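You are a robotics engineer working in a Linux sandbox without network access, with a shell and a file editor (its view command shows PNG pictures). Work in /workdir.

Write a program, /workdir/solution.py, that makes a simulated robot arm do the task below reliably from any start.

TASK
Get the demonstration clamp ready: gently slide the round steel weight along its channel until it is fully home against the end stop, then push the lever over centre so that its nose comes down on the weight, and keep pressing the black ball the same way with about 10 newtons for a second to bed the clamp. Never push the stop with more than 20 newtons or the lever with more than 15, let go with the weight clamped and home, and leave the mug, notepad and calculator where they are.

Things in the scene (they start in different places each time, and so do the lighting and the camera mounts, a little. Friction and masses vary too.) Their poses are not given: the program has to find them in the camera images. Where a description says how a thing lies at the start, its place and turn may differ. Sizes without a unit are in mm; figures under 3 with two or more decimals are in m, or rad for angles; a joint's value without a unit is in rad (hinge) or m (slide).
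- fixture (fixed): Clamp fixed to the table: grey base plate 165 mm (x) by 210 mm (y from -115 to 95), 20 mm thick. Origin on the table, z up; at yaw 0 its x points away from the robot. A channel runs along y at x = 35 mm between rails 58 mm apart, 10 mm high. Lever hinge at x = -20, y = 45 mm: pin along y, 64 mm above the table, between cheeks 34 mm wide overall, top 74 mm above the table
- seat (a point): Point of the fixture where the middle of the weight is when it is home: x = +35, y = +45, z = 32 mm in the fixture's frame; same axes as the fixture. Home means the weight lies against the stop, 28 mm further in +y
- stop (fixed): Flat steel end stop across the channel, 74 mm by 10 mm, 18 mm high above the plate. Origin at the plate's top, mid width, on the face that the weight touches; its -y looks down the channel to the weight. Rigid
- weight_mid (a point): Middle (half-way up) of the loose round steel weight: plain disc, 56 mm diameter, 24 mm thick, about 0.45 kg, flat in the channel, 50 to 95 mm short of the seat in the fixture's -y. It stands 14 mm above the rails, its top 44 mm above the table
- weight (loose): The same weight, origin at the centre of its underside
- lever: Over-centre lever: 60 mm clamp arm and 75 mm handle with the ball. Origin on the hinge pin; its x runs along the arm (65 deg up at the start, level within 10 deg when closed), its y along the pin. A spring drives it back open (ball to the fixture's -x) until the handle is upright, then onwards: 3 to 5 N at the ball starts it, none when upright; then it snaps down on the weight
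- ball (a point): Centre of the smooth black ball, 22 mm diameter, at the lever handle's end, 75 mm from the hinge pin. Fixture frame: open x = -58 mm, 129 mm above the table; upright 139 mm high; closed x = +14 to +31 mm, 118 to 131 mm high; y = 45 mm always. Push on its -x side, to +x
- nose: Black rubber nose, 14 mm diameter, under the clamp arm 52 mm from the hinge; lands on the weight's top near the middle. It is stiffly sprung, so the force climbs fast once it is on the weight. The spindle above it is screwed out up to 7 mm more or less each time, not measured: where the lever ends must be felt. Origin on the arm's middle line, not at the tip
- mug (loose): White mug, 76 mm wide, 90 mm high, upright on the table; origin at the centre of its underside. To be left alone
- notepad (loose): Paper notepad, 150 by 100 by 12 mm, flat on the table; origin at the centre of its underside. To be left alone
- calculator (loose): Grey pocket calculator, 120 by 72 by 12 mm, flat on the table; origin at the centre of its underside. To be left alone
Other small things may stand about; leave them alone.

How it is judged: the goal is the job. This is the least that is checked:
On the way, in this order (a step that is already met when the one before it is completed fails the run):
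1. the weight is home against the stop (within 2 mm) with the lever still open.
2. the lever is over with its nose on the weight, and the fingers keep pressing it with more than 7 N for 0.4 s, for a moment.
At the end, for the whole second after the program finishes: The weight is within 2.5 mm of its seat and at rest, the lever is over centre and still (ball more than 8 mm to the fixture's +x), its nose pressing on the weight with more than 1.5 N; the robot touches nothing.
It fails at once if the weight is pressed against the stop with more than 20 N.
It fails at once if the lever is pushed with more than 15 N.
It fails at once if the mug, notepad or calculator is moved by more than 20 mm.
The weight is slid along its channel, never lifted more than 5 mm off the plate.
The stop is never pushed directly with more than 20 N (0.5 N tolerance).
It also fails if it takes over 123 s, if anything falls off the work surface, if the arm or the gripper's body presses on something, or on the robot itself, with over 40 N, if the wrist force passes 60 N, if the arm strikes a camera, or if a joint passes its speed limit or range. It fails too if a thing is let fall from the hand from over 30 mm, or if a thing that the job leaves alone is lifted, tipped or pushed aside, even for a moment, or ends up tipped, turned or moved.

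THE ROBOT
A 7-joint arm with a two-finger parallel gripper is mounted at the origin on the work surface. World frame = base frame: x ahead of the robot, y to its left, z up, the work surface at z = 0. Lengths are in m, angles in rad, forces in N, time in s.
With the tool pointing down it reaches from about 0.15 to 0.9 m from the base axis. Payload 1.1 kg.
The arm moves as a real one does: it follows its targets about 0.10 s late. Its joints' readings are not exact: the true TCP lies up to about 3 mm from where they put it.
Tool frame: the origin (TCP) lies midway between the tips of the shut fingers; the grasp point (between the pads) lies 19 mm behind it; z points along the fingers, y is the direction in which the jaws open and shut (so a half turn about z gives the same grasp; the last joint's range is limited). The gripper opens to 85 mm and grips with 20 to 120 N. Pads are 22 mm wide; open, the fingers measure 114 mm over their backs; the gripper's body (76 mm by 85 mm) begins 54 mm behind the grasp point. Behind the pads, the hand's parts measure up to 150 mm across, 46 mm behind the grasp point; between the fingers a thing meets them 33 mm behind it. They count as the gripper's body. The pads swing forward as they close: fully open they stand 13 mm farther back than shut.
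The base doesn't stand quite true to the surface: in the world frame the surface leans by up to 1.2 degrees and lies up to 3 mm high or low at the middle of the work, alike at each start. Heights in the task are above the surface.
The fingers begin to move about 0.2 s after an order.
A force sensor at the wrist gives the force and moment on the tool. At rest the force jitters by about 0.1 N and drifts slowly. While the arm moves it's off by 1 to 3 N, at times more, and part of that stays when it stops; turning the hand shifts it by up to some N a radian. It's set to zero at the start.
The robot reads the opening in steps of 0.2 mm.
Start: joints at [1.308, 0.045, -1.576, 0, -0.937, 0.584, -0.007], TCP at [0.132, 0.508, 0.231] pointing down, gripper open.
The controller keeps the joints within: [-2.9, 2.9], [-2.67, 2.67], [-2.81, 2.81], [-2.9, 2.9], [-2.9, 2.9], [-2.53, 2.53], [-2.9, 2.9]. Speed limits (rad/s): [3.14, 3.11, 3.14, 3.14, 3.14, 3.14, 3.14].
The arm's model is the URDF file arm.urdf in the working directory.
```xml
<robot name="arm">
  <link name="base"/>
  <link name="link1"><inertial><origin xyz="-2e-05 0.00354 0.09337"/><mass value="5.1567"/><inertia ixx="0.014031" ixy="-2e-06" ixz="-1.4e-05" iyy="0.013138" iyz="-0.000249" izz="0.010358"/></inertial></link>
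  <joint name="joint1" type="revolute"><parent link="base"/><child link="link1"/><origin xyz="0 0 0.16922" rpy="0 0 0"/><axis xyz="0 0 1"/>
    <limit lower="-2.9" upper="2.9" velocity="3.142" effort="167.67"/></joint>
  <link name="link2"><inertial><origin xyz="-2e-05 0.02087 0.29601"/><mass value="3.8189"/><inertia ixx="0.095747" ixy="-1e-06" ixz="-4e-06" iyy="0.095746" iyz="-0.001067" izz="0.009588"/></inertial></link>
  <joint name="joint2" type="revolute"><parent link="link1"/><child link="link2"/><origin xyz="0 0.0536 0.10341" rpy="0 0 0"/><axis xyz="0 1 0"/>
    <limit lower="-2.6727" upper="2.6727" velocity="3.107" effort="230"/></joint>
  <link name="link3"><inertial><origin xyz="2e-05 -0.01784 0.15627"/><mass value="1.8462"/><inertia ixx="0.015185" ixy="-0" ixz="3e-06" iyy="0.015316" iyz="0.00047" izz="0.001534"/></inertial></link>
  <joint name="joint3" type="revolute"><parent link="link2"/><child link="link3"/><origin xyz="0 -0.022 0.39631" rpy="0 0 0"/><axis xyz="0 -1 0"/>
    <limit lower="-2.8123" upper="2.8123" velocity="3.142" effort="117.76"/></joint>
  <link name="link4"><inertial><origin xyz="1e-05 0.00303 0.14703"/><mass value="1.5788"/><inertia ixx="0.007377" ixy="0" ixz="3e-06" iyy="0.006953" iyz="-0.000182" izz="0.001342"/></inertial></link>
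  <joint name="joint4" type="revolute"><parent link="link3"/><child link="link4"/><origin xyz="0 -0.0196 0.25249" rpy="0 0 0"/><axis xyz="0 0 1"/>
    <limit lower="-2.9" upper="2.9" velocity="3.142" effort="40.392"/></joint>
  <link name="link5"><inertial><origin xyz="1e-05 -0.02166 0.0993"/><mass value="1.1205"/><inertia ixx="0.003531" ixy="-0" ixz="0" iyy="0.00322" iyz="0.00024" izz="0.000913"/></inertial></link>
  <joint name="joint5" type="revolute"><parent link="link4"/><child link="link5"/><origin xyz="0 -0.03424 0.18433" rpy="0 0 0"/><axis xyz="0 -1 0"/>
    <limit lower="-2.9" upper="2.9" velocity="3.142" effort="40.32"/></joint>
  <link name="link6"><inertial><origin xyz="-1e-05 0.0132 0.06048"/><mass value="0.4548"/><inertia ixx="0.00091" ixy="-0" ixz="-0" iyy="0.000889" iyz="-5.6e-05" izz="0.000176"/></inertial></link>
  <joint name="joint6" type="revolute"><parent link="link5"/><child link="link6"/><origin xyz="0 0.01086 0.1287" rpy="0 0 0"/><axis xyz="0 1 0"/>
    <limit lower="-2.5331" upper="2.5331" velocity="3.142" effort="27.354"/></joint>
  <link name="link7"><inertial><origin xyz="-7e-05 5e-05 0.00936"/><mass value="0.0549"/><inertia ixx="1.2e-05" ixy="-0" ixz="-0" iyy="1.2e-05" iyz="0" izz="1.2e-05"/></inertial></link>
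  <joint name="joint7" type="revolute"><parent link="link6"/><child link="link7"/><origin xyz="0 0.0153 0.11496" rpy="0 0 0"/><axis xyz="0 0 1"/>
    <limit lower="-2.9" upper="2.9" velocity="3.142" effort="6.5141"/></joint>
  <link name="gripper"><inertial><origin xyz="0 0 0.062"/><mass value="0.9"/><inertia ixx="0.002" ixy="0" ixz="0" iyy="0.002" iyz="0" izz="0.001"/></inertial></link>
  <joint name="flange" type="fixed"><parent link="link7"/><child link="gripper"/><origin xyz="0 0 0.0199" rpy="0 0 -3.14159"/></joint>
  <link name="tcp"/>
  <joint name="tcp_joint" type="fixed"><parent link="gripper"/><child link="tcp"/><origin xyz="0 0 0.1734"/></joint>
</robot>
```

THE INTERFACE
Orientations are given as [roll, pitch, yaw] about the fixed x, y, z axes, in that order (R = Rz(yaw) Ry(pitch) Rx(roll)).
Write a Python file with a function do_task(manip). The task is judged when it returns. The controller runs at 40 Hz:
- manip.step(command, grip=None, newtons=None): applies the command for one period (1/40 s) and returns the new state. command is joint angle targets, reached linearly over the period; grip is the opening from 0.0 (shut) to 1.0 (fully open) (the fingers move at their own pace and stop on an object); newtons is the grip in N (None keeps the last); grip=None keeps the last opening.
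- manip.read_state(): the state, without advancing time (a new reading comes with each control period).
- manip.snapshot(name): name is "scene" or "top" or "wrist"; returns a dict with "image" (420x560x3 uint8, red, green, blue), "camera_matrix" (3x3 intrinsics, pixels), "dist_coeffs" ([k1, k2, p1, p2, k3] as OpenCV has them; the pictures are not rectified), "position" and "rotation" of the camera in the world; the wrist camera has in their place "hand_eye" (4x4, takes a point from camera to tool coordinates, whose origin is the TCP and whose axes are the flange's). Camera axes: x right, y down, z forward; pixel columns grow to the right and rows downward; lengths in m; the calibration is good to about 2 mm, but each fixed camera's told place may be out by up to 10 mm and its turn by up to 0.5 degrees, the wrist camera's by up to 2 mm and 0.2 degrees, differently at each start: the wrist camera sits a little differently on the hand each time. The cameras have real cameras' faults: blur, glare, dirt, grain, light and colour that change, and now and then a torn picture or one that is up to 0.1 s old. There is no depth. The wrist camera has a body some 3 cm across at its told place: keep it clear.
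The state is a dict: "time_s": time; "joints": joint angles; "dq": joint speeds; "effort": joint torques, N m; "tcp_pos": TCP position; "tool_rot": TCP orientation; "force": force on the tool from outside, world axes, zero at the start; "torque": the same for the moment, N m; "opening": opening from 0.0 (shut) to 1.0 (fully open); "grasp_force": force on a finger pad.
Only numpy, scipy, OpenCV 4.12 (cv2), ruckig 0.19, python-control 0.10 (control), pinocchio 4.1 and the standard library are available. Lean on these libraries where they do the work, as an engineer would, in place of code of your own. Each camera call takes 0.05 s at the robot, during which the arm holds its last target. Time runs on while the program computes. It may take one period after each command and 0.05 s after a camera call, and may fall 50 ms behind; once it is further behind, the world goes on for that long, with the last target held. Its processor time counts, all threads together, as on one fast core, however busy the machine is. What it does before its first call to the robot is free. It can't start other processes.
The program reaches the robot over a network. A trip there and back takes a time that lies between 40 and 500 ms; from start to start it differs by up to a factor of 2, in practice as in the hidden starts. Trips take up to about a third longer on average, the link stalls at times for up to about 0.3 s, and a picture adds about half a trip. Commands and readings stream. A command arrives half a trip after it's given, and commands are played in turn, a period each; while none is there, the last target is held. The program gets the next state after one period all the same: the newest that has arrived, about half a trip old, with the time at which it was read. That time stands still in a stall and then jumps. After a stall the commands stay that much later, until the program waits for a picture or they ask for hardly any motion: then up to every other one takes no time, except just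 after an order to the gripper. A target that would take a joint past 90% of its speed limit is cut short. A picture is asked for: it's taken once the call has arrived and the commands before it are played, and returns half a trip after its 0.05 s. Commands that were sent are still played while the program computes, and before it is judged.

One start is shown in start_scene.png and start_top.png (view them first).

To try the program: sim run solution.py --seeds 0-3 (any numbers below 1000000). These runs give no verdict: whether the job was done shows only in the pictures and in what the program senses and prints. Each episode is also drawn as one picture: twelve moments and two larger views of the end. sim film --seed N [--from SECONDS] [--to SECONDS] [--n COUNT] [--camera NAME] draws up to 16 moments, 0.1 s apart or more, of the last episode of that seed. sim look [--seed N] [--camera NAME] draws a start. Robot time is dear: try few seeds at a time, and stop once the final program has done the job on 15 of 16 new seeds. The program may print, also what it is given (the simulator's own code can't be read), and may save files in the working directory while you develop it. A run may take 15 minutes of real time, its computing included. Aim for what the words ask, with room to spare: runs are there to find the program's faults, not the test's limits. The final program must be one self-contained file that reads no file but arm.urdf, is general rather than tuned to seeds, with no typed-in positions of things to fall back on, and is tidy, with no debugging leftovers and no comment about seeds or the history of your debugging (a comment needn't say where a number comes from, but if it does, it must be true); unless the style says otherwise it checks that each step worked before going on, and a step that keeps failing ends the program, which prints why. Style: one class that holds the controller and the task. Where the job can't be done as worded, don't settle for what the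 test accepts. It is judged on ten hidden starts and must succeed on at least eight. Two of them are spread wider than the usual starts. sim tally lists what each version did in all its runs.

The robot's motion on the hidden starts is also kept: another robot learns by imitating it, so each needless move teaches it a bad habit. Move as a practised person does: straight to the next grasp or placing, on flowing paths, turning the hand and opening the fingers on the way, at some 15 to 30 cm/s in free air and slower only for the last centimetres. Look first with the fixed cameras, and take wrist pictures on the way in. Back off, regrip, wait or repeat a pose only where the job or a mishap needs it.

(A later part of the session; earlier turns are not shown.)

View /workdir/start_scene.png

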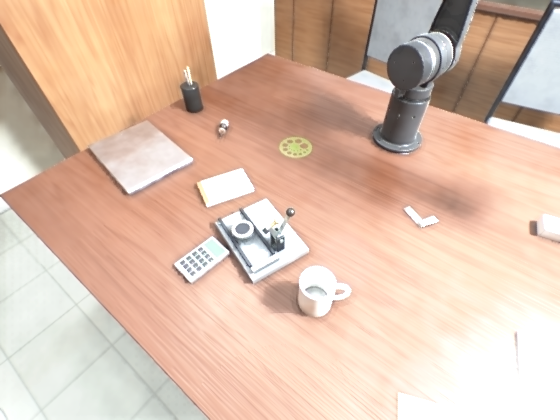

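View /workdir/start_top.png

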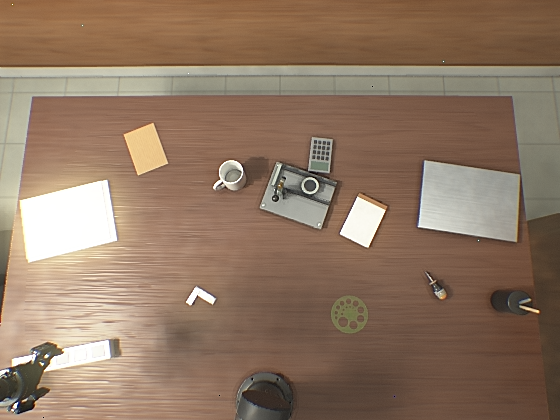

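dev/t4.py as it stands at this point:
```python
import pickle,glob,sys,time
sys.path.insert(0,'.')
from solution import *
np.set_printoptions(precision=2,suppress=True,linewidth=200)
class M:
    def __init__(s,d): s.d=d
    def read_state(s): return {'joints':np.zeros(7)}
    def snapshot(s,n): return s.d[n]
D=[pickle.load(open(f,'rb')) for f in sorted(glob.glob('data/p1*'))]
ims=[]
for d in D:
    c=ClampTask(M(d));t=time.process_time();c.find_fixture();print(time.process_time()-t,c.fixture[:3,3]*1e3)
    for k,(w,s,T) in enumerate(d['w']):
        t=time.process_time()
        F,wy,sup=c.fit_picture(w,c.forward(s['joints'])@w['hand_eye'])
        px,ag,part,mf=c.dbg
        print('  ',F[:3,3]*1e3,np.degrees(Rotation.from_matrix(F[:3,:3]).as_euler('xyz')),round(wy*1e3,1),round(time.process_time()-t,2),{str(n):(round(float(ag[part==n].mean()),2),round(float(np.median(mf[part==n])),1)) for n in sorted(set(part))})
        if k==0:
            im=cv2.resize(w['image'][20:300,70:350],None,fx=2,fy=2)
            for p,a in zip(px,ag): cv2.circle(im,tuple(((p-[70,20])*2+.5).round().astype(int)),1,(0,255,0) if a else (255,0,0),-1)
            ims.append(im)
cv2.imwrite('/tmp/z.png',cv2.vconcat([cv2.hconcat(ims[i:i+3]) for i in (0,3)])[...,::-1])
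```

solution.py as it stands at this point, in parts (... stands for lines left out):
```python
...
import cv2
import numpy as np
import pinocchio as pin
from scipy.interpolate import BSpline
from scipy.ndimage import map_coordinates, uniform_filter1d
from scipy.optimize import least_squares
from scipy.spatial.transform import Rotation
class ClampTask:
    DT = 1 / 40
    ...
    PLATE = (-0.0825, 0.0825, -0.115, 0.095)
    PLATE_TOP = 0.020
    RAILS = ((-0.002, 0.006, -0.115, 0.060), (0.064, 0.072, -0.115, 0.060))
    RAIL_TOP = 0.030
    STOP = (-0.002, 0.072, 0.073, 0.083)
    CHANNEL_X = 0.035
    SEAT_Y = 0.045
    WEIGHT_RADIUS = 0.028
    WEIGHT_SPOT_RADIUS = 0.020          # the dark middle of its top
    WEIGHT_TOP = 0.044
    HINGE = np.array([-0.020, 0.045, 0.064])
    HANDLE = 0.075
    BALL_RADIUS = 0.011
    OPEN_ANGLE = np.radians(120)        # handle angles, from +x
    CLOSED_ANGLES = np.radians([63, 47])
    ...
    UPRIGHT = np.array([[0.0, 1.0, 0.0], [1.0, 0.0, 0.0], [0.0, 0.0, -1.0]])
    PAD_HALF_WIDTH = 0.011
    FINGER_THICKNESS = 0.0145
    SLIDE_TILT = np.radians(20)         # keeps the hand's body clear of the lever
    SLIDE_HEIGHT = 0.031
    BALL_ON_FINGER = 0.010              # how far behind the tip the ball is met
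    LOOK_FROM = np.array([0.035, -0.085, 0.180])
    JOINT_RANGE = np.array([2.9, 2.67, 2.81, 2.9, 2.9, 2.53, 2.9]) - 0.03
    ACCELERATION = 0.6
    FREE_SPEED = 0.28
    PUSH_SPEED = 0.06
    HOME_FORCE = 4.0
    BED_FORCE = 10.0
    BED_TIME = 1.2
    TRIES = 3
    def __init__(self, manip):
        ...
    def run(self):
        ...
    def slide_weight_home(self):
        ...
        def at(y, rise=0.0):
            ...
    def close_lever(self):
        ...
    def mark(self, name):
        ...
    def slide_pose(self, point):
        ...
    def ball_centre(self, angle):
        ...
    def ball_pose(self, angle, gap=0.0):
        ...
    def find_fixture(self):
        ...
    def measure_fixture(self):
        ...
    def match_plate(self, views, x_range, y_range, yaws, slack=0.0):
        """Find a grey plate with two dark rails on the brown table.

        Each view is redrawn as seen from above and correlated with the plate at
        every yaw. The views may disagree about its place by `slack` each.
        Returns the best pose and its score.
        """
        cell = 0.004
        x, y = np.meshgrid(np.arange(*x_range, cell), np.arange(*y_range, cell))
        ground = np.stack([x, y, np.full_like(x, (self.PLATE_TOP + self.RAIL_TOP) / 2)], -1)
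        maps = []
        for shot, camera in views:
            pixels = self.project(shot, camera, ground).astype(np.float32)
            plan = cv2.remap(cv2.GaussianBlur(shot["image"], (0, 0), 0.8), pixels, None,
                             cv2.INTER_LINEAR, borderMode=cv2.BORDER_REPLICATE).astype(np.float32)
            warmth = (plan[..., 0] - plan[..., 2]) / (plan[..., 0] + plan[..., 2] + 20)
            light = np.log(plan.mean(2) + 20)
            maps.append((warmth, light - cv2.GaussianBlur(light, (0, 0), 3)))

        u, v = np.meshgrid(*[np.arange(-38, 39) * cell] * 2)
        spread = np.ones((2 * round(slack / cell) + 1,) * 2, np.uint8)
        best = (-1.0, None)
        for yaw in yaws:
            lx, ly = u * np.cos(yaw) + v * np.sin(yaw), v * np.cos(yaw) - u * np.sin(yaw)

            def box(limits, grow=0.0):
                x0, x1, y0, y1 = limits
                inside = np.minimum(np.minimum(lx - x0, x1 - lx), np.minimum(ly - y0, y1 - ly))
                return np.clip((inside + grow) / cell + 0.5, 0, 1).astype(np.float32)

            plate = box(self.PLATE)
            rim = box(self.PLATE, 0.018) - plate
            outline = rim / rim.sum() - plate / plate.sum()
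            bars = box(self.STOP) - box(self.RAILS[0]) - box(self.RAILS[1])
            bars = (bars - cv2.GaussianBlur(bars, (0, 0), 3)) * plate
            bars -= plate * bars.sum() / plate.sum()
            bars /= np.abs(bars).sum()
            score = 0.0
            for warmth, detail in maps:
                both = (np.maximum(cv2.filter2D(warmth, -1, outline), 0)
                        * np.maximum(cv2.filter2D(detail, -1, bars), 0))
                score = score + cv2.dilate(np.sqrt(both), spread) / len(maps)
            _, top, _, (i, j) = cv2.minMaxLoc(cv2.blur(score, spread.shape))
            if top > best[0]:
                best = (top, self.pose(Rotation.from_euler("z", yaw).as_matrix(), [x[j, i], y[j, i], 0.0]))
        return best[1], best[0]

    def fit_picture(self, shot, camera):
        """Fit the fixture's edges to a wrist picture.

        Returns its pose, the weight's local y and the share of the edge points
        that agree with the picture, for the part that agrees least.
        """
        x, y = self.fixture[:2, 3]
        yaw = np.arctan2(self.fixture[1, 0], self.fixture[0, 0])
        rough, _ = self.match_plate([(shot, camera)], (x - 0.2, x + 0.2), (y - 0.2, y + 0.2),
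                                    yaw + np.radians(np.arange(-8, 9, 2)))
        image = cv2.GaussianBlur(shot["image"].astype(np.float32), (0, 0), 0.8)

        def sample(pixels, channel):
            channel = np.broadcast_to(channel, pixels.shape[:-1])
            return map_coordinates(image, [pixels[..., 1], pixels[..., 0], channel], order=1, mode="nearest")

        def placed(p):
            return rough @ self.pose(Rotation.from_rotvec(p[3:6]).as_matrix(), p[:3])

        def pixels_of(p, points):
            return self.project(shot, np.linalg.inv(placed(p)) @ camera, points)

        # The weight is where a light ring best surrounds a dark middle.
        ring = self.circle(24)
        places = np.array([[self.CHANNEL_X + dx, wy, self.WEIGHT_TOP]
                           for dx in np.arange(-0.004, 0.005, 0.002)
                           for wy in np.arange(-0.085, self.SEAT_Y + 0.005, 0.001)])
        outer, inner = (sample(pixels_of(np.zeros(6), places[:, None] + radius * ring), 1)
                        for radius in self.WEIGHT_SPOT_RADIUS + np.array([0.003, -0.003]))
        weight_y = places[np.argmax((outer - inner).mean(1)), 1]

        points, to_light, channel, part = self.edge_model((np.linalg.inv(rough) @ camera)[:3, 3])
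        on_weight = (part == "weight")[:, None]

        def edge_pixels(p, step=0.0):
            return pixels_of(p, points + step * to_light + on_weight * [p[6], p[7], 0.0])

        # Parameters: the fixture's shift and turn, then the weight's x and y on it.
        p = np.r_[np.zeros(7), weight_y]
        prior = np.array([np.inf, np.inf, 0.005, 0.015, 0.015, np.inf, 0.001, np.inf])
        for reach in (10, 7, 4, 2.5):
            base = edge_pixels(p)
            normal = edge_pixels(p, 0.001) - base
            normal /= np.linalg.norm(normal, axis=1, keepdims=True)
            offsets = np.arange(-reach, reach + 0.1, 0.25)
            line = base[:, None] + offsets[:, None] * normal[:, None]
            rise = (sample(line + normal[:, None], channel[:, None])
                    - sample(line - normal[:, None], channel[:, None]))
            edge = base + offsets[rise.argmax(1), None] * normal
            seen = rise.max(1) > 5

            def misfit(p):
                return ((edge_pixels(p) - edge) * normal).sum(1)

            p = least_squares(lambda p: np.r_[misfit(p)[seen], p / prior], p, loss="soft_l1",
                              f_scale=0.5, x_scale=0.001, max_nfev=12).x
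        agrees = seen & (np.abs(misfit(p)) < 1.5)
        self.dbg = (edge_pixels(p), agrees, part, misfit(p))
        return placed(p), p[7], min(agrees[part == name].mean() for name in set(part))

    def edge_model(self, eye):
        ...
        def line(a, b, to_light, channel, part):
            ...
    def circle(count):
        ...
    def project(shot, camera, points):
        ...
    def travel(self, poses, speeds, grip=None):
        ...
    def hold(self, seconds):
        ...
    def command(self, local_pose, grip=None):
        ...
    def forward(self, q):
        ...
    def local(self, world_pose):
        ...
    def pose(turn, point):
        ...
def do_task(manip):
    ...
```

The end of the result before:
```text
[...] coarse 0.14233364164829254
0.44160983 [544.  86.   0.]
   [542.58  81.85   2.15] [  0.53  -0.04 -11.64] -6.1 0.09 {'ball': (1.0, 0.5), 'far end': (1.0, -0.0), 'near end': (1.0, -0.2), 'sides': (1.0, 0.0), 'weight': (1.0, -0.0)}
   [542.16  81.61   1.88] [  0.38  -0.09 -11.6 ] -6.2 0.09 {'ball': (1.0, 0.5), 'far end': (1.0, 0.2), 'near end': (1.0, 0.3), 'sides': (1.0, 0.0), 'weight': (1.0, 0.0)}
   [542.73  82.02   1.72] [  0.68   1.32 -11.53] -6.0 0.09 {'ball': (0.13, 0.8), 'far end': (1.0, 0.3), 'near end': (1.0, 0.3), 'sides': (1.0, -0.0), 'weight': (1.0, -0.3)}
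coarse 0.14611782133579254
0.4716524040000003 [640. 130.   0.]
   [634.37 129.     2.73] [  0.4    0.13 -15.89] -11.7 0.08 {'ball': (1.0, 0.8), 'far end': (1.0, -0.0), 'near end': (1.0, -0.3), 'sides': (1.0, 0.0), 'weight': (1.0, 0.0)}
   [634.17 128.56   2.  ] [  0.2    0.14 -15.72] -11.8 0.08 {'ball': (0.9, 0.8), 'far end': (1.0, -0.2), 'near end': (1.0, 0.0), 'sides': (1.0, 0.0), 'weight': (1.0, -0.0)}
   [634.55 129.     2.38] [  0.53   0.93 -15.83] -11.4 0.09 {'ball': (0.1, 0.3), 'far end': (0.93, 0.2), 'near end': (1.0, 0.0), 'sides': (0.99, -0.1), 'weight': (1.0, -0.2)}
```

```bash
cd /workdir; python - <<'E'
s=open('solution.py').read()
s=s.replace('''(0, 0), 0.8)

        def sample''','''(0, 0), 0.8)
        image = np.dstack([image, image[..., 2] - image[..., 0]])

        def sample''')
s=s.replace('''        for reach in (10, 7, 4, 2.5):
''','''        # Blue minus red tells the plate from the table; blue alone places the edge more finely.
        by_hue = np.where(channel == 2, 3, channel)
        for reach, layer in ((10, by_hue), (7, by_hue), (4, by_hue), (2.5, channel)):
''').replace('channel[:, None]','layer[:, None]')
open('solution.py','w').write(s)
E
OMP_NUM_THREADS=1 python dev/t4.py | grep -v "'ball': (0\.[0-3]"
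cat > dev/logtail.py <<'E'

import pickle, time
class Rec:
    def __init__(s,m): s.m=m; s.log=[]; s.shots=[]; s.marks=[]; s.task=None
    def read_state(s): return s.m.read_state()
    def snapshot(s,n):
        r=s.m.snapshot(n); s.shots.append((n,r,s.m.read_state())); return r
    def step(s,q,grip=None,newtons=None):
        st=s.m.step(q,grip,newtons); s.log.append((np.array(q),s.task.target[:3,3].copy(),st)); return st
def do_task(manip):
    r=Rec(manip); t=ClampTask(r); r.task=t
    t.mark=lambda n:r.marks.append((n,len(r.log)))
    try: t.run()
    finally:
        f='data/r_%d.pkl'%(time.time_ns()//10**5%10**10); print(f)
        pickle.dump(dict(log=r.log,shots=r.shots,marks=r.marks,F=t.fixture,wy=t.weight_y),open(f,'wb'))
E
cat > dev/plot.py <<'E'
import pickle,sys,numpy as np,matplotlib;matplotlib.use('Agg');import matplotlib.pyplot as P
fs=sys.argv[1:];fig,ax=P.subplots(4,len(fs),figsize=(9*len(fs),12),squeeze=False)
for k,f in enumerate(fs):
    d=pickle.load(open(f,'rb'));F=d['F'];L=d['log']
    c=(np.array([l[1] for l in L])-F[:3,3])@F[:3,:3]*1e3;m=(np.array([l[2]['tcp_pos'] for l in L])-F[:3,3])@F[:3,:3]*1e3
    fo=np.array([l[2]['force'] for l in L])@F[:3,:3];t=np.arange(len(L))/40
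    ax[0,k].plot(t,c,'--');ax[0,k].set_prop_cycle(None);ax[0,k].plot(t,m);ax[0,k].set_ylim(-130,200)
    ax[1,k].plot(t,fo);ax[2,k].plot(t,np.clip(c-m,-5,5));ax[3,k].plot(t[1:],np.linalg.norm(np.diff(c,axis=0),axis=1)*40)
    for a in ax[:,k]:
        a.grid()
        for n,i in d['marks']: a.axvline(i/40,c='k',lw=.5)
P.tight_layout();P.savefig('/tmp/z.png',dpi=90 if len(fs)<3 else 65)
E
cat solution.py dev/logtail.py > dev/logged.py; sim run dev/logged.py --seeds 8-9; python dev/plot.py $(ls -t data/r_* | head -2)
```

View /tmp/z.png

```text
coarse 0.16473382711410522
0.46174117299999995 [624.  50.   0.]
   [621.59  46.95   1.59] [ 0.87 -0.56 15.03] -30.9 0.1 {'ball': (1.0, 0.6), 'far end': (1.0, 0.1), 'near end': (1.0, 0.0), 'sides': (1.0, 0.1), 'weight': (1.0, 0.0)}
   [621.3   46.81   1.27] [ 0.89 -0.49 15.02] -30.9 0.08 {'ball': (1.0, 0.5), 'far end': (1.0, -0.2), 'near end': (1.0, -0.0), 'sides': (1.0, 0.0), 'weight': (1.0, 0.0)}
coarse 0.19243206083774567
0.463956665 [552. 122.   0.]
   [543.42 125.96   2.16] [ 0.49 -0.45 15.68] -29.1 0.08 {'ball': (1.0, 0.6), 'far end': (0.93, 0.1), 'near end': (1.0, 0.1), 'sides': (1.0, -0.1), 'weight': (1.0, -0.0)}
   [543.37 125.7    1.57] [ 0.58 -0.46 15.48] -29.1 0.08 {'ball': (1.0, 0.7), 'far end': (0.93, 0.1), 'near end': (1.0, 0.1), 'sides': (1.0, 0.0), 'weight': (1.0, -0.0)}
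coarse 0.13841360807418823
0.4392991869999998 [ 644. -110.    0.]
   [ 638.14 -111.73   -3.34] [  0.49   0.3  -17.36] -7.3 0.1 {'ball': (1.0, 0.5), 'far end': (1.0, 0.0), 'near end': (0.88, 0.1), 'sides': (1.0, 0.0), 'weight': (1.0, -0.0)}
   [ 637.5  -111.56   -3.59] [  0.47   0.29 -17.36] -7.5 0.08 {'ball': (0.97, 0.5), 'far end': (1.0, -0.0), 'near end': (0.94, 0.1), 'sides': (1.0, -0.0), 'weight': (1.0, -0.0)}
coarse 0.12767793238162994
0.4706002640000002 [624.  74.   0.]
   [628.55  77.89  -1.4 ] [ -0.13   0.06 -23.76] -22.2 0.09 {'ball': (1.0, 0.5), 'far end': (0.4, -1.9), 'near end': (0.94, -0.1), 'sides': (1.0, 0.1), 'weight': (1.0, -0.0)}
   [628.71  77.91  -1.43] [ -0.06   0.07 -23.72] -22.3 0.09 {'ball': (1.0, 0.5), 'far end': (0.53, 0.3), 'near end': (0.94, 0.1), 'sides': (1.0, 0.0), 'weight': (1.0, -0.0)}
coarse 0.14233364164829254
0.4847468610000001 [544.  86.   0.]
   [542.57  81.81   2.18] [  0.52  -0.03 -11.63] -6.1 0.09 {'ball': (1.0, 0.6), 'far end': (1.0, -0.1), 'near end': (1.0, -0.2), 'sides': (1.0, 0.1), 'weight': (1.0, -0.2)}
   [542.15  81.56   1.88] [  0.35  -0.1  -11.6 ] -6.1 0.09 {'ball': (1.0, 0.5), 'far end': (1.0, 0.1), 'near end': (1.0, 0.3), 'sides': (1.0, -0.0), 'weight': (1.0, -0.0)}
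coarse 0.14611782133579254
0.4863612719999999 [640. 130.   0.]
   [634.37 129.07   2.65] [  0.39   0.16 -15.88] -11.8 0.1 {'ball': (0.97, 0.7), 'far end': (1.0, -0.0), 'near end': (1.0, -0.3), 'sides': (1.0, 0.1), 'weight': (1.0, 0.1)}
   [634.19 128.6    1.99] [  0.2    0.11 -15.74] -11.8 0.09 {'ball': (0.97, 0.8), 'far end': (1.0, -0.2), 'near end': (1.0, -0.1), 'sides': (1.0, 0.0), 'weight': (1.0, 0.0)}
seed 8: ran (33.35 s, 0.5 s of it while the program computed)
  peaks (forces smoothed over 0.04 s; joint_speed as a share of its limit): {'wrist_N': 8.44, 'joint_speed': 0.32}
  printed:
    coarse 0.19243206083774567
    fit 0.8666666666666667 -0.02908263366931651 [0.54369257 0.12591232 0.00195182] [ 0.59173582 -0.45879906 15.50523097]
    home err 1.9125000000000183
    angle 42.527828992808324
    The weight is home and the clamp is closed and bedded.
    data/r_2207900607.pkl
seed 9: ran (26.49 s, 0.53 s of it while the program computed)
  peaks (forces smoothed over 0.04 s; joint_speed as a share of its limit): {'wrist_N': 8.7, 'joint_speed': 0.34}
  printed:
    coarse 0.16473382711410522
    fit 0.9666666666666667 -0.030910159319458546 [0.62166622 0.04681307 0.00134541] [ 0.79205818 -0.53954838 15.01962586]
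    home err 0.9000000000000301
    angle 56.622590753026564
    The weight is home and the clamp is closed and bedded.
    data/r_2207818578.pkl
seed 8 drawn, picture: /workdir/pics/film_16_8.png
seed 9 drawn, picture: /workdir/pics/film_16_9.png
2 run
```

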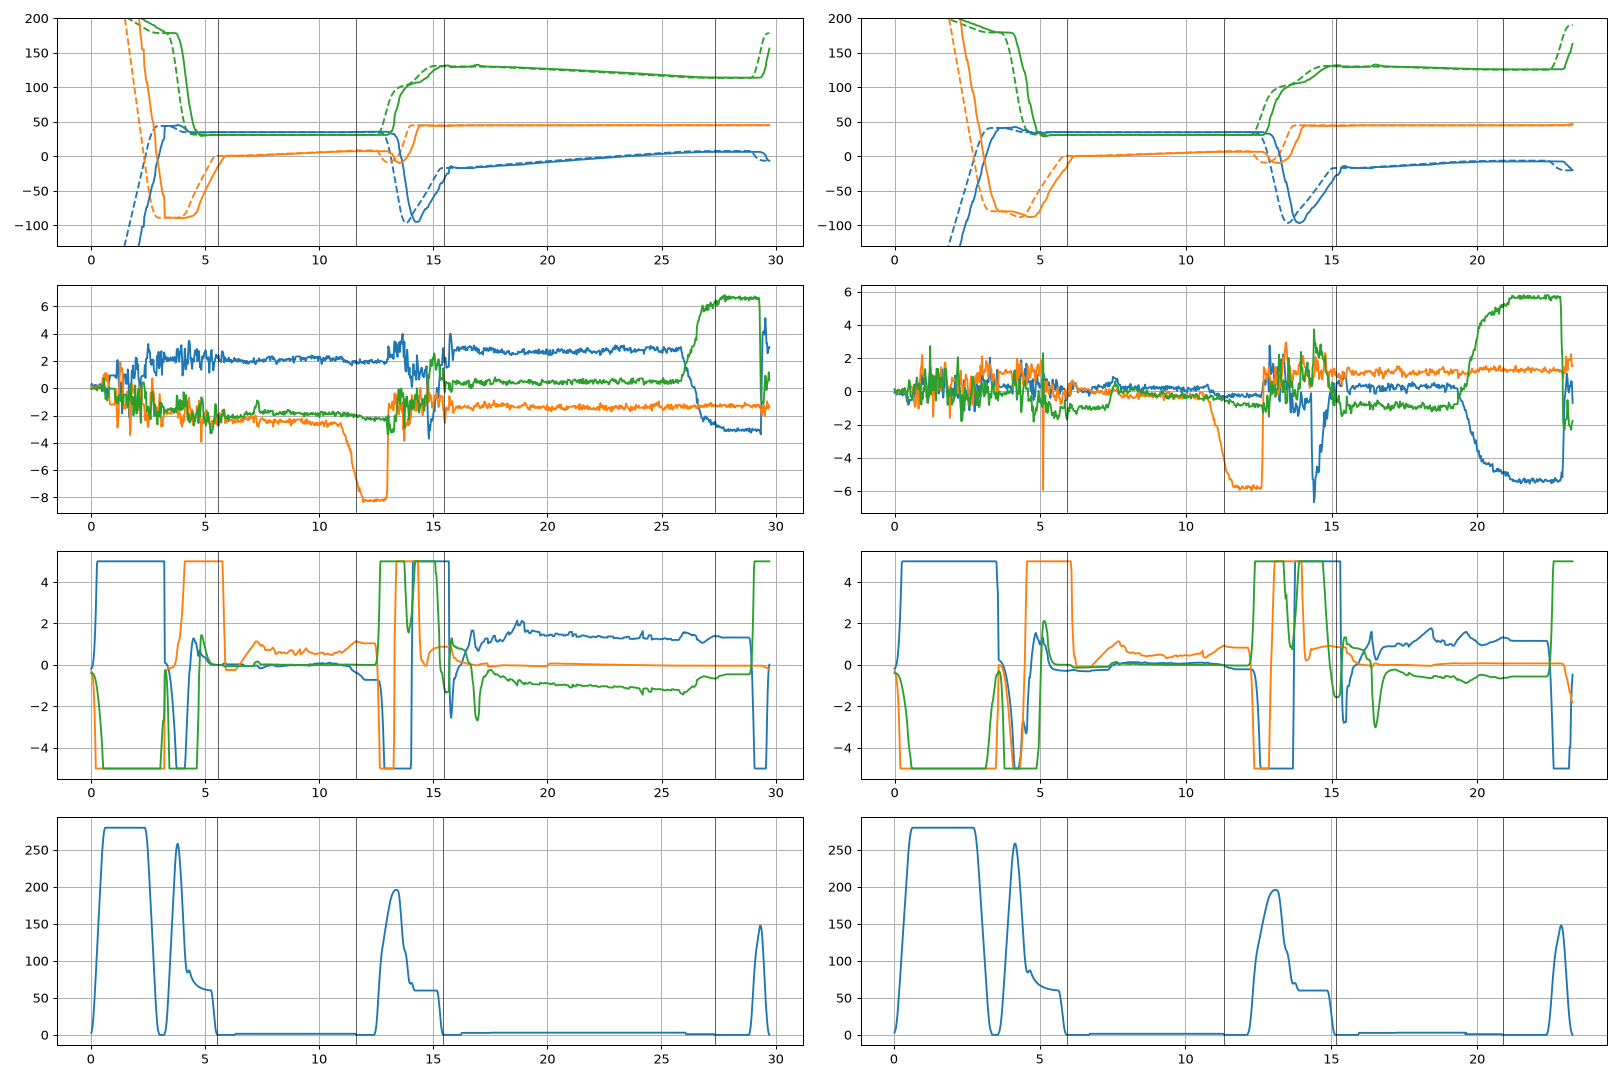

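View /workdir/pics/film_16_8.png

```bash
cd /workdir; cat > dev/st.py <<'E'
import pickle,sys,numpy as np
np.set_printoptions(precision=2,suppress=True,linewidth=200)
for f in sys.argv[1:]:
    d=pickle.load(open(f,'rb'));F=d['F'];L=d['log'];M=dict(d['marks'])
    c=(np.array([l[1] for l in L])-F[:3,3])@F[:3,:3]*1e3;m=(np.array([l[2]['tcp_pos'] for l in L])-F[:3,3])@F[:3,:3]*1e3
    fo=np.array([l[2]['force'] for l in L])@F[:3,:3];to=np.array([l[2]['torque'] for l in L])@F[:3,:3]
    for n,z,r in (('home','creep',range(-40,30,5)),('bed','creep2',range(-70,50,6))):
        z=M[z]+35
        for i in r: i+=M[n];print(n,round(L[i][2]['time_s'],2),c[i],m[i],fo[i]-fo[z],round(np.linalg.norm(fo[i]-fo[z]),1),to[i]-to[z])
E
python dev/st.py data/r_2207900607.pkl data/r_2207818578.pkl; sim film --seed 8 --from 27 --to 31 --n 4 --camera wrist;  sim film --seed 8 --from 15.5 --to 19 --n 16 --camera wrist
```

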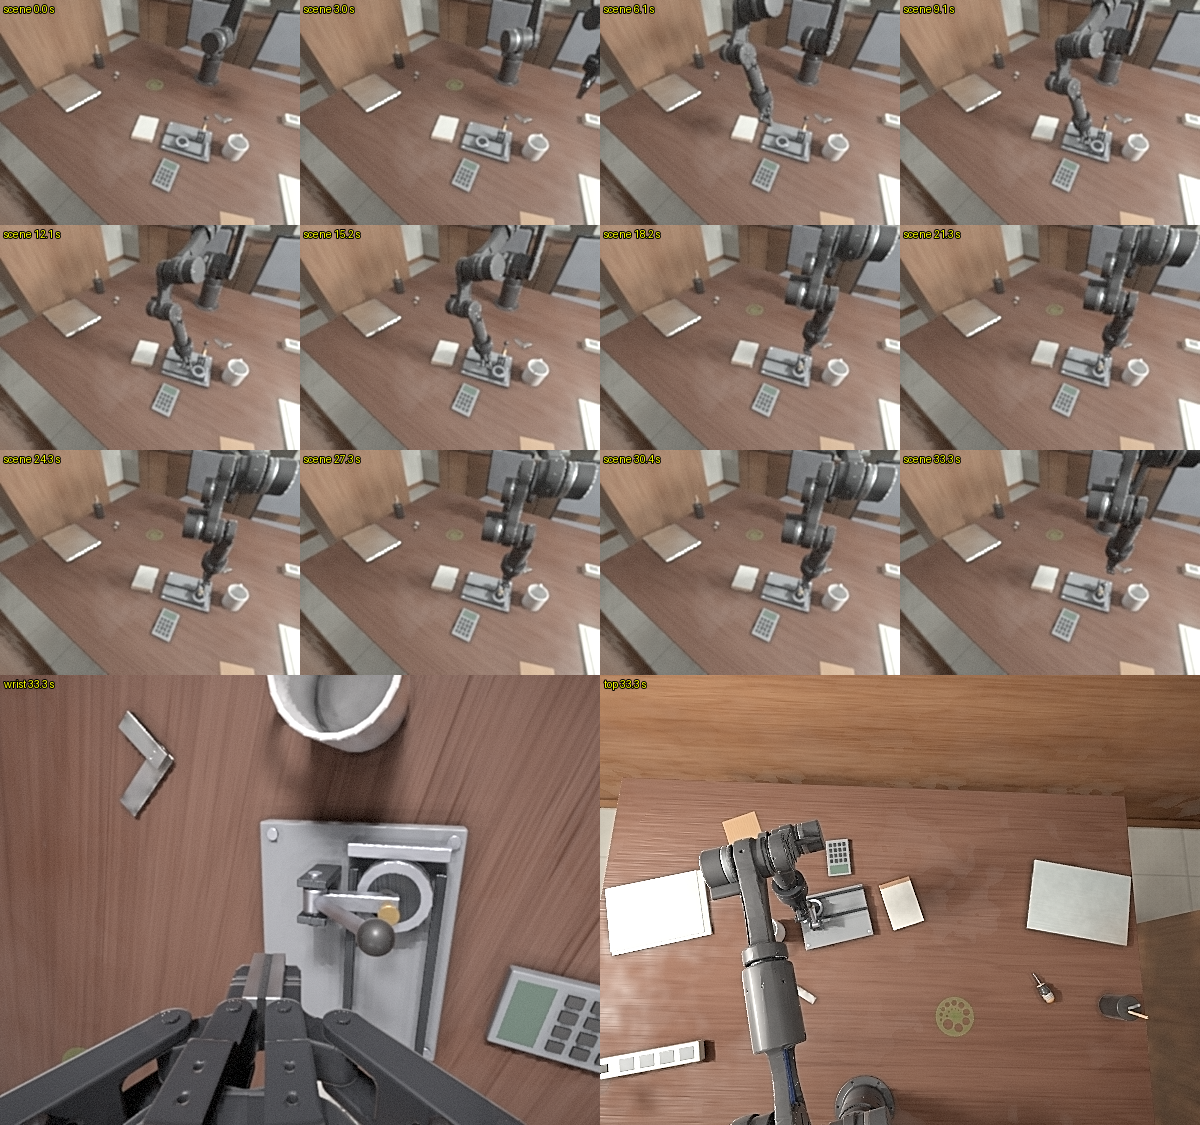

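```text
home 12.62 [35.    7.11 31.  ] [34.93  6.56 31.  ] [ 0.07 -0.06  0.43] 0.4 [-0.01 -0.04 -0.01]
home 12.73 [35.   7.3 31. ] [34.93  6.71 31.01] [ 0.2  -0.14  0.31] 0.4 [-0.01 -0.04 -0.01]
home 12.9 [35.    7.49 31.  ] [34.98  6.83 30.99] [ 0.15 -0.19  0.31] 0.4 [-0.02 -0.03 -0.01]
home 13.04 [35.    7.68 31.  ] [34.99  7.07 31.  ] [ 0.   -0.41  0.12] 0.4 [-0.06 -0.03 -0.02]
home 13.17 [35.    7.86 31.  ] [35.04  7.15 30.98] [-0.15 -1.    0.29] 1.0 [-0.16  0.02  0.  ]
home 13.31 [35.    8.05 31.  ] [35.06  7.24 30.98] [-0.16 -1.73  0.35] 1.8 [-0.3   0.03  0.01]
home 13.4 [35.    8.24 31.  ] [35.15  7.28 30.98] [-0.34 -2.22  0.2 ] 2.3 [-0.37  0.04  0.  ]
home 13.55 [35.    8.43 31.  ] [35.3   7.37 30.98] [-0.14 -3.41  0.03] 3.4 [-0.59  0.03  0.01]
home 13.66 [35.    8.58 31.  ] [35.39  7.44 30.99] [-0.34 -4.22  0.21] 4.2 [-0.76  0.02 -0.  ]
home 13.77 [35.    8.58 31.  ] [35.46  7.48 30.99] [-0.22 -4.83  0.19] 4.8 [-0.87  0.03 -0.01]
home 13.93 [35.    8.58 31.  ] [35.59  7.52 30.99] [-0.28 -5.44  0.07] 5.5 [-0.99  0.01 -0.02]
home 14.06 [35.    8.58 31.  ] [35.72  7.53 31.  ] [-0.11 -5.76 -0.08] 5.8 [-1.05  0.02 -0.01]
home 14.16 [35.    8.58 31.  ] [35.72  7.53 31.  ] [-0.32 -5.81 -0.1 ] 5.8 [-1.04  0.02 -0.01]
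home 14.29 [35.    8.58 31.  ] [35.72  7.53 31.  ] [-0.05 -5.8  -0.16] 5.8 [-1.05  0.03 -0.02]
bed 27.62 [  6.06  45.   115.43] [  4.86  45.03 116.63] [-0.24  0.05  0.25] 0.3 [-0.   -0.03  0.01]
bed 27.77 [  6.38  45.   115.11] [  5.17  45.04 116.32] [-0.28  0.12  0.15] 0.3 [ 0.   -0.03  0.01]
bed 27.84 [  6.69  45.   114.79] [  5.29  45.03 116.17] [-0.38  0.11  0.45] 0.6 [-0.    0.01  0.01]
bed 28.08 [  7.    45.   114.46] [  5.46  45.03 115.77] [-1.33 -0.07  1.45] 2.0 [-0.01  0.21  0.01]
bed 28.22 [  7.14  45.   114.32] [  5.61  45.03 115.53] [-2.22  0.03  2.25] 3.2 [-0.01  0.34  0.01]
bed 28.36 [  7.24  45.   114.21] [  5.8   45.03 115.27] [-2.85 -0.02  2.74] 4.0 [-0.01  0.49  0.  ]
bed 28.44 [  7.35  45.   114.1 ] [  5.92  45.03 115.11] [-3.19  0.12  3.31] 4.6 [-0.01  0.6   0.01]
bed 28.67 [  7.45  45.   113.99] [  6.26  45.04 114.66] [-4.41  0.12  4.73] 6.5 [-0.    0.88 -0.  ]
bed 28.81 [  7.55  45.   113.88] [  6.49  45.04 114.47] [-5.26  0.04  5.7 ] 7.8 [-0.02  1.04 -0.  ]
bed 28.98 [  7.65  45.   113.77] [  6.51  45.04 114.33] [-5.13  0.23  5.64] 7.6 [-0.    1.04 -0.01]
bed 29.13 [  7.75  45.   113.66] [  6.49  45.04 114.27] [-5.41  0.23  5.74] 7.9 [-0.    1.09 -0.01]
bed 29.27 [  7.86  45.   113.55] [  6.5   45.04 114.19] [-5.64  0.18  5.89] 8.2 [ 0.    1.11 -0.01]
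bed 29.43 [  7.91  45.   113.5 ] [  6.52  45.04 114.15] [-5.73  0.11  6.22] 8.5 [ 0.01  1.14 -0.01]
bed 29.58 [  7.91  45.   113.5 ] [  6.54  45.03 114.03] [-5.85  0.13  6.17] 8.5 [ 0.    1.18 -0.01]
bed 29.72 [  7.91  45.   113.5 ] [  6.58  45.04 114.  ] [-6.    0.15  6.45] 8.8 [ 0.    1.22 -0.01]
bed 29.87 [  7.91  45.   113.5 ] [  6.58  45.04 113.95] [-6.12  0.04  6.25] 8.8 [ 0.    1.23 -0.01]
bed 30.01 [  7.91  45.   113.5 ] [  6.58  45.04 113.95] [-6.18  0.21  6.39] 8.9 [-0.    1.24 -0.01]
bed 30.18 [  7.91  45.   113.5 ] [  6.59  45.04 113.95] [-6.12  0.21  6.48] 8.9 [ 0.01  1.23 -0.01]
bed 30.32 [  7.91  45.   113.5 ] [  6.58  45.04 113.95] [-6.22  0.11  6.4 ] 8.9 [ 0.    1.23 -0.01]
bed 30.47 [  7.91  45.   113.5 ] [  6.58  45.04 113.95] [-6.16  0.09  6.52] 9.0 [ 0.01  1.22 -0.01]
home 11.97 [35.   6.1 31. ] [34.9   5.6  30.99] [-0.11 -0.44  0.83] 0.9 [ 0.01 -0.01 -0.01]
home 12.07 [35.    6.29 31.  ] [34.89  5.74 30.99] [-0.17 -0.37  0.67] 0.8 [ 0.01 -0.01 -0.  ]
home 12.12 [35.    6.48 31.  ] [34.88  5.8  30.99] [-0.03 -0.09  0.6 ] 0.6 [ 0.   -0.01 -0.01]
home 12.35 [35.    6.66 31.  ] [34.89  6.3  31.  ] [ 0.07 -0.43  0.84] 1.0 [-0.01 -0.01  0.  ]
home 12.47 [35.    6.85 31.  ] [34.93  6.35 31.  ] [-0.35 -0.63  0.67] 1.0 [-0.08  0.04  0.02]
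home 12.6 [35.    7.04 31.  ] [34.95  6.44 31.  ] [-0.34 -1.73  0.52] 1.8 [-0.23  0.05  0.03]
home 12.66 [35.    7.23 31.  ] [34.96  6.48 31.01] [-0.4  -2.11  0.71] 2.3 [-0.31  0.07  0.02]
home 12.81 [35.    7.41 31.  ] [34.98  6.56 31.01] [-0.73 -3.08  0.66] 3.2 [-0.49  0.1   0.04]
home 12.94 [35.    7.56 31.  ] [35.04  6.64 31.01] [-0.61 -4.23  0.52] 4.3 [-0.69  0.09  0.03]
home 13.07 [35.    7.56 31.  ] [35.12  6.69 31.02] [-0.51 -5.01  0.44] 5.1 [-0.85  0.07  0.02]
home 13.16 [35.    7.56 31.  ] [35.16  6.71 31.03] [-0.62 -5.39  0.4 ] 5.4 [-0.91  0.07  0.03]
home 13.36 [35.    7.56 31.  ] [35.21  6.73 31.03] [-0.45 -5.69  0.2 ] 5.7 [-0.97  0.07  0.01]
home 13.47 [35.    7.56 31.  ] [35.21  6.73 31.03] [-0.46 -5.77  0.21] 5.8 [-0.98  0.06  0.02]
home 13.57 [35.    7.56 31.  ] [35.21  6.73 31.03] [-0.5  -5.74  0.21] 5.8 [-0.98  0.07  0.02]
bed 20.75 [ -8.36  45.   126.86] [ -9.36  44.93 127.44] [ 0.03 -0.01 -0.09] 0.1 [ 0.01 -0.02  0.  ]
bed 20.86 [ -7.98  45.   126.63] [ -9.08  44.92 127.28] [-0.1   0.21  0.06] 0.2 [ 0.01  0.   -0.01]
bed 21.02 [ -7.6   45.   126.39] [ -8.96  44.93 127.12] [-0.73 -0.08  0.62] 1.0 [-0.    0.14 -0.01]
bed 21.16 [ -7.22  45.   126.15] [ -8.79  44.93 127.01] [-1.41 -0.02  1.28] 1.9 [0.01 0.26 0.  ]
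bed 21.34 [ -7.05  45.   126.04] [ -8.47  44.93 126.85] [-2.22 -0.15  2.44] 3.3 [ 0.01  0.45 -0.01]
bed 21.52 [ -6.92  45.   125.96] [ -8.14  44.93 126.62] [-3.04  0.09  3.28] 4.5 [ 0.01  0.65 -0.01]
bed 21.68 [ -6.79  45.   125.88] [ -7.84  44.93 126.41] [-3.93  0.25  4.36] 5.9 [ 0.01  0.84 -0.02]
bed 21.82 [ -6.67  45.   125.8 ] [ -7.62  44.92 126.28] [-4.38  0.22  5.11] 6.7 [ 0.02  0.99 -0.02]
bed 21.98 [ -6.54  45.   125.72] [ -7.54  44.92 126.24] [-4.67  0.26  5.32] 7.1 [ 0.01  1.01 -0.02]
bed 22.11 [ -6.42  45.   125.63] [ -7.52  44.92 126.23] [-4.7   0.34  5.47] 7.2 [ 0.01  1.06 -0.01]
bed 22.27 [ -6.29  45.   125.55] [ -7.44  44.92 126.14] [-5.09  0.37  5.88] 7.8 [ 0.01  1.12 -0.02]
bed 22.41 [ -6.17  45.   125.47] [ -7.43  44.93 126.12] [-5.09  0.48  5.77] 7.7 [ 0.01  1.13 -0.02]
bed 22.57 [ -6.1   45.   125.43] [ -7.42  44.93 126.05] [-5.17  0.29  6.11] 8.0 [-0.    1.15 -0.02]
bed 22.73 [ -6.1   45.   125.43] [ -7.37  44.93 126.03] [-5.38  0.19  6.05] 8.1 [-0.01  1.18 -0.02]
bed 22.84 [ -6.1   45.   125.43] [ -7.27  44.93 125.99] [-5.68  0.21  6.58] 8.7 [ 0.    1.25 -0.02]
bed 23.01 [ -6.1   45.   125.43] [ -7.26  44.93 125.99] [-5.73  0.16  6.48] 8.7 [-0.01  1.25 -0.02]
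bed 23.18 [ -6.1   45.   125.43] [ -7.26  44.93 125.99] [-5.77  0.18  6.44] 8.7 [-0.    1.26 -0.02]
bed 23.33 [ -6.1   45.   125.43] [ -7.26  44.93 125.99] [-5.65  0.29  6.51] 8.6 [-0.01  1.26 -0.01]
bed 23.48 [ -6.1   45.   125.43] [ -7.26  44.93 125.99] [-5.7   0.31  6.58] 8.7 [ 0.    1.26 -0.01]
bed 23.63 [ -6.1   45.   125.43] [ -7.26  44.93 125.99] [-5.78  0.18  6.41] 8.6 [-0.    1.25 -0.01]
picture: /workdir/pics/part_0_8.png
picture: /workdir/pics/part_1_8.png
```

View /workdir/pics/part_0_8.png

View /workdir/pics/part_1_8.png

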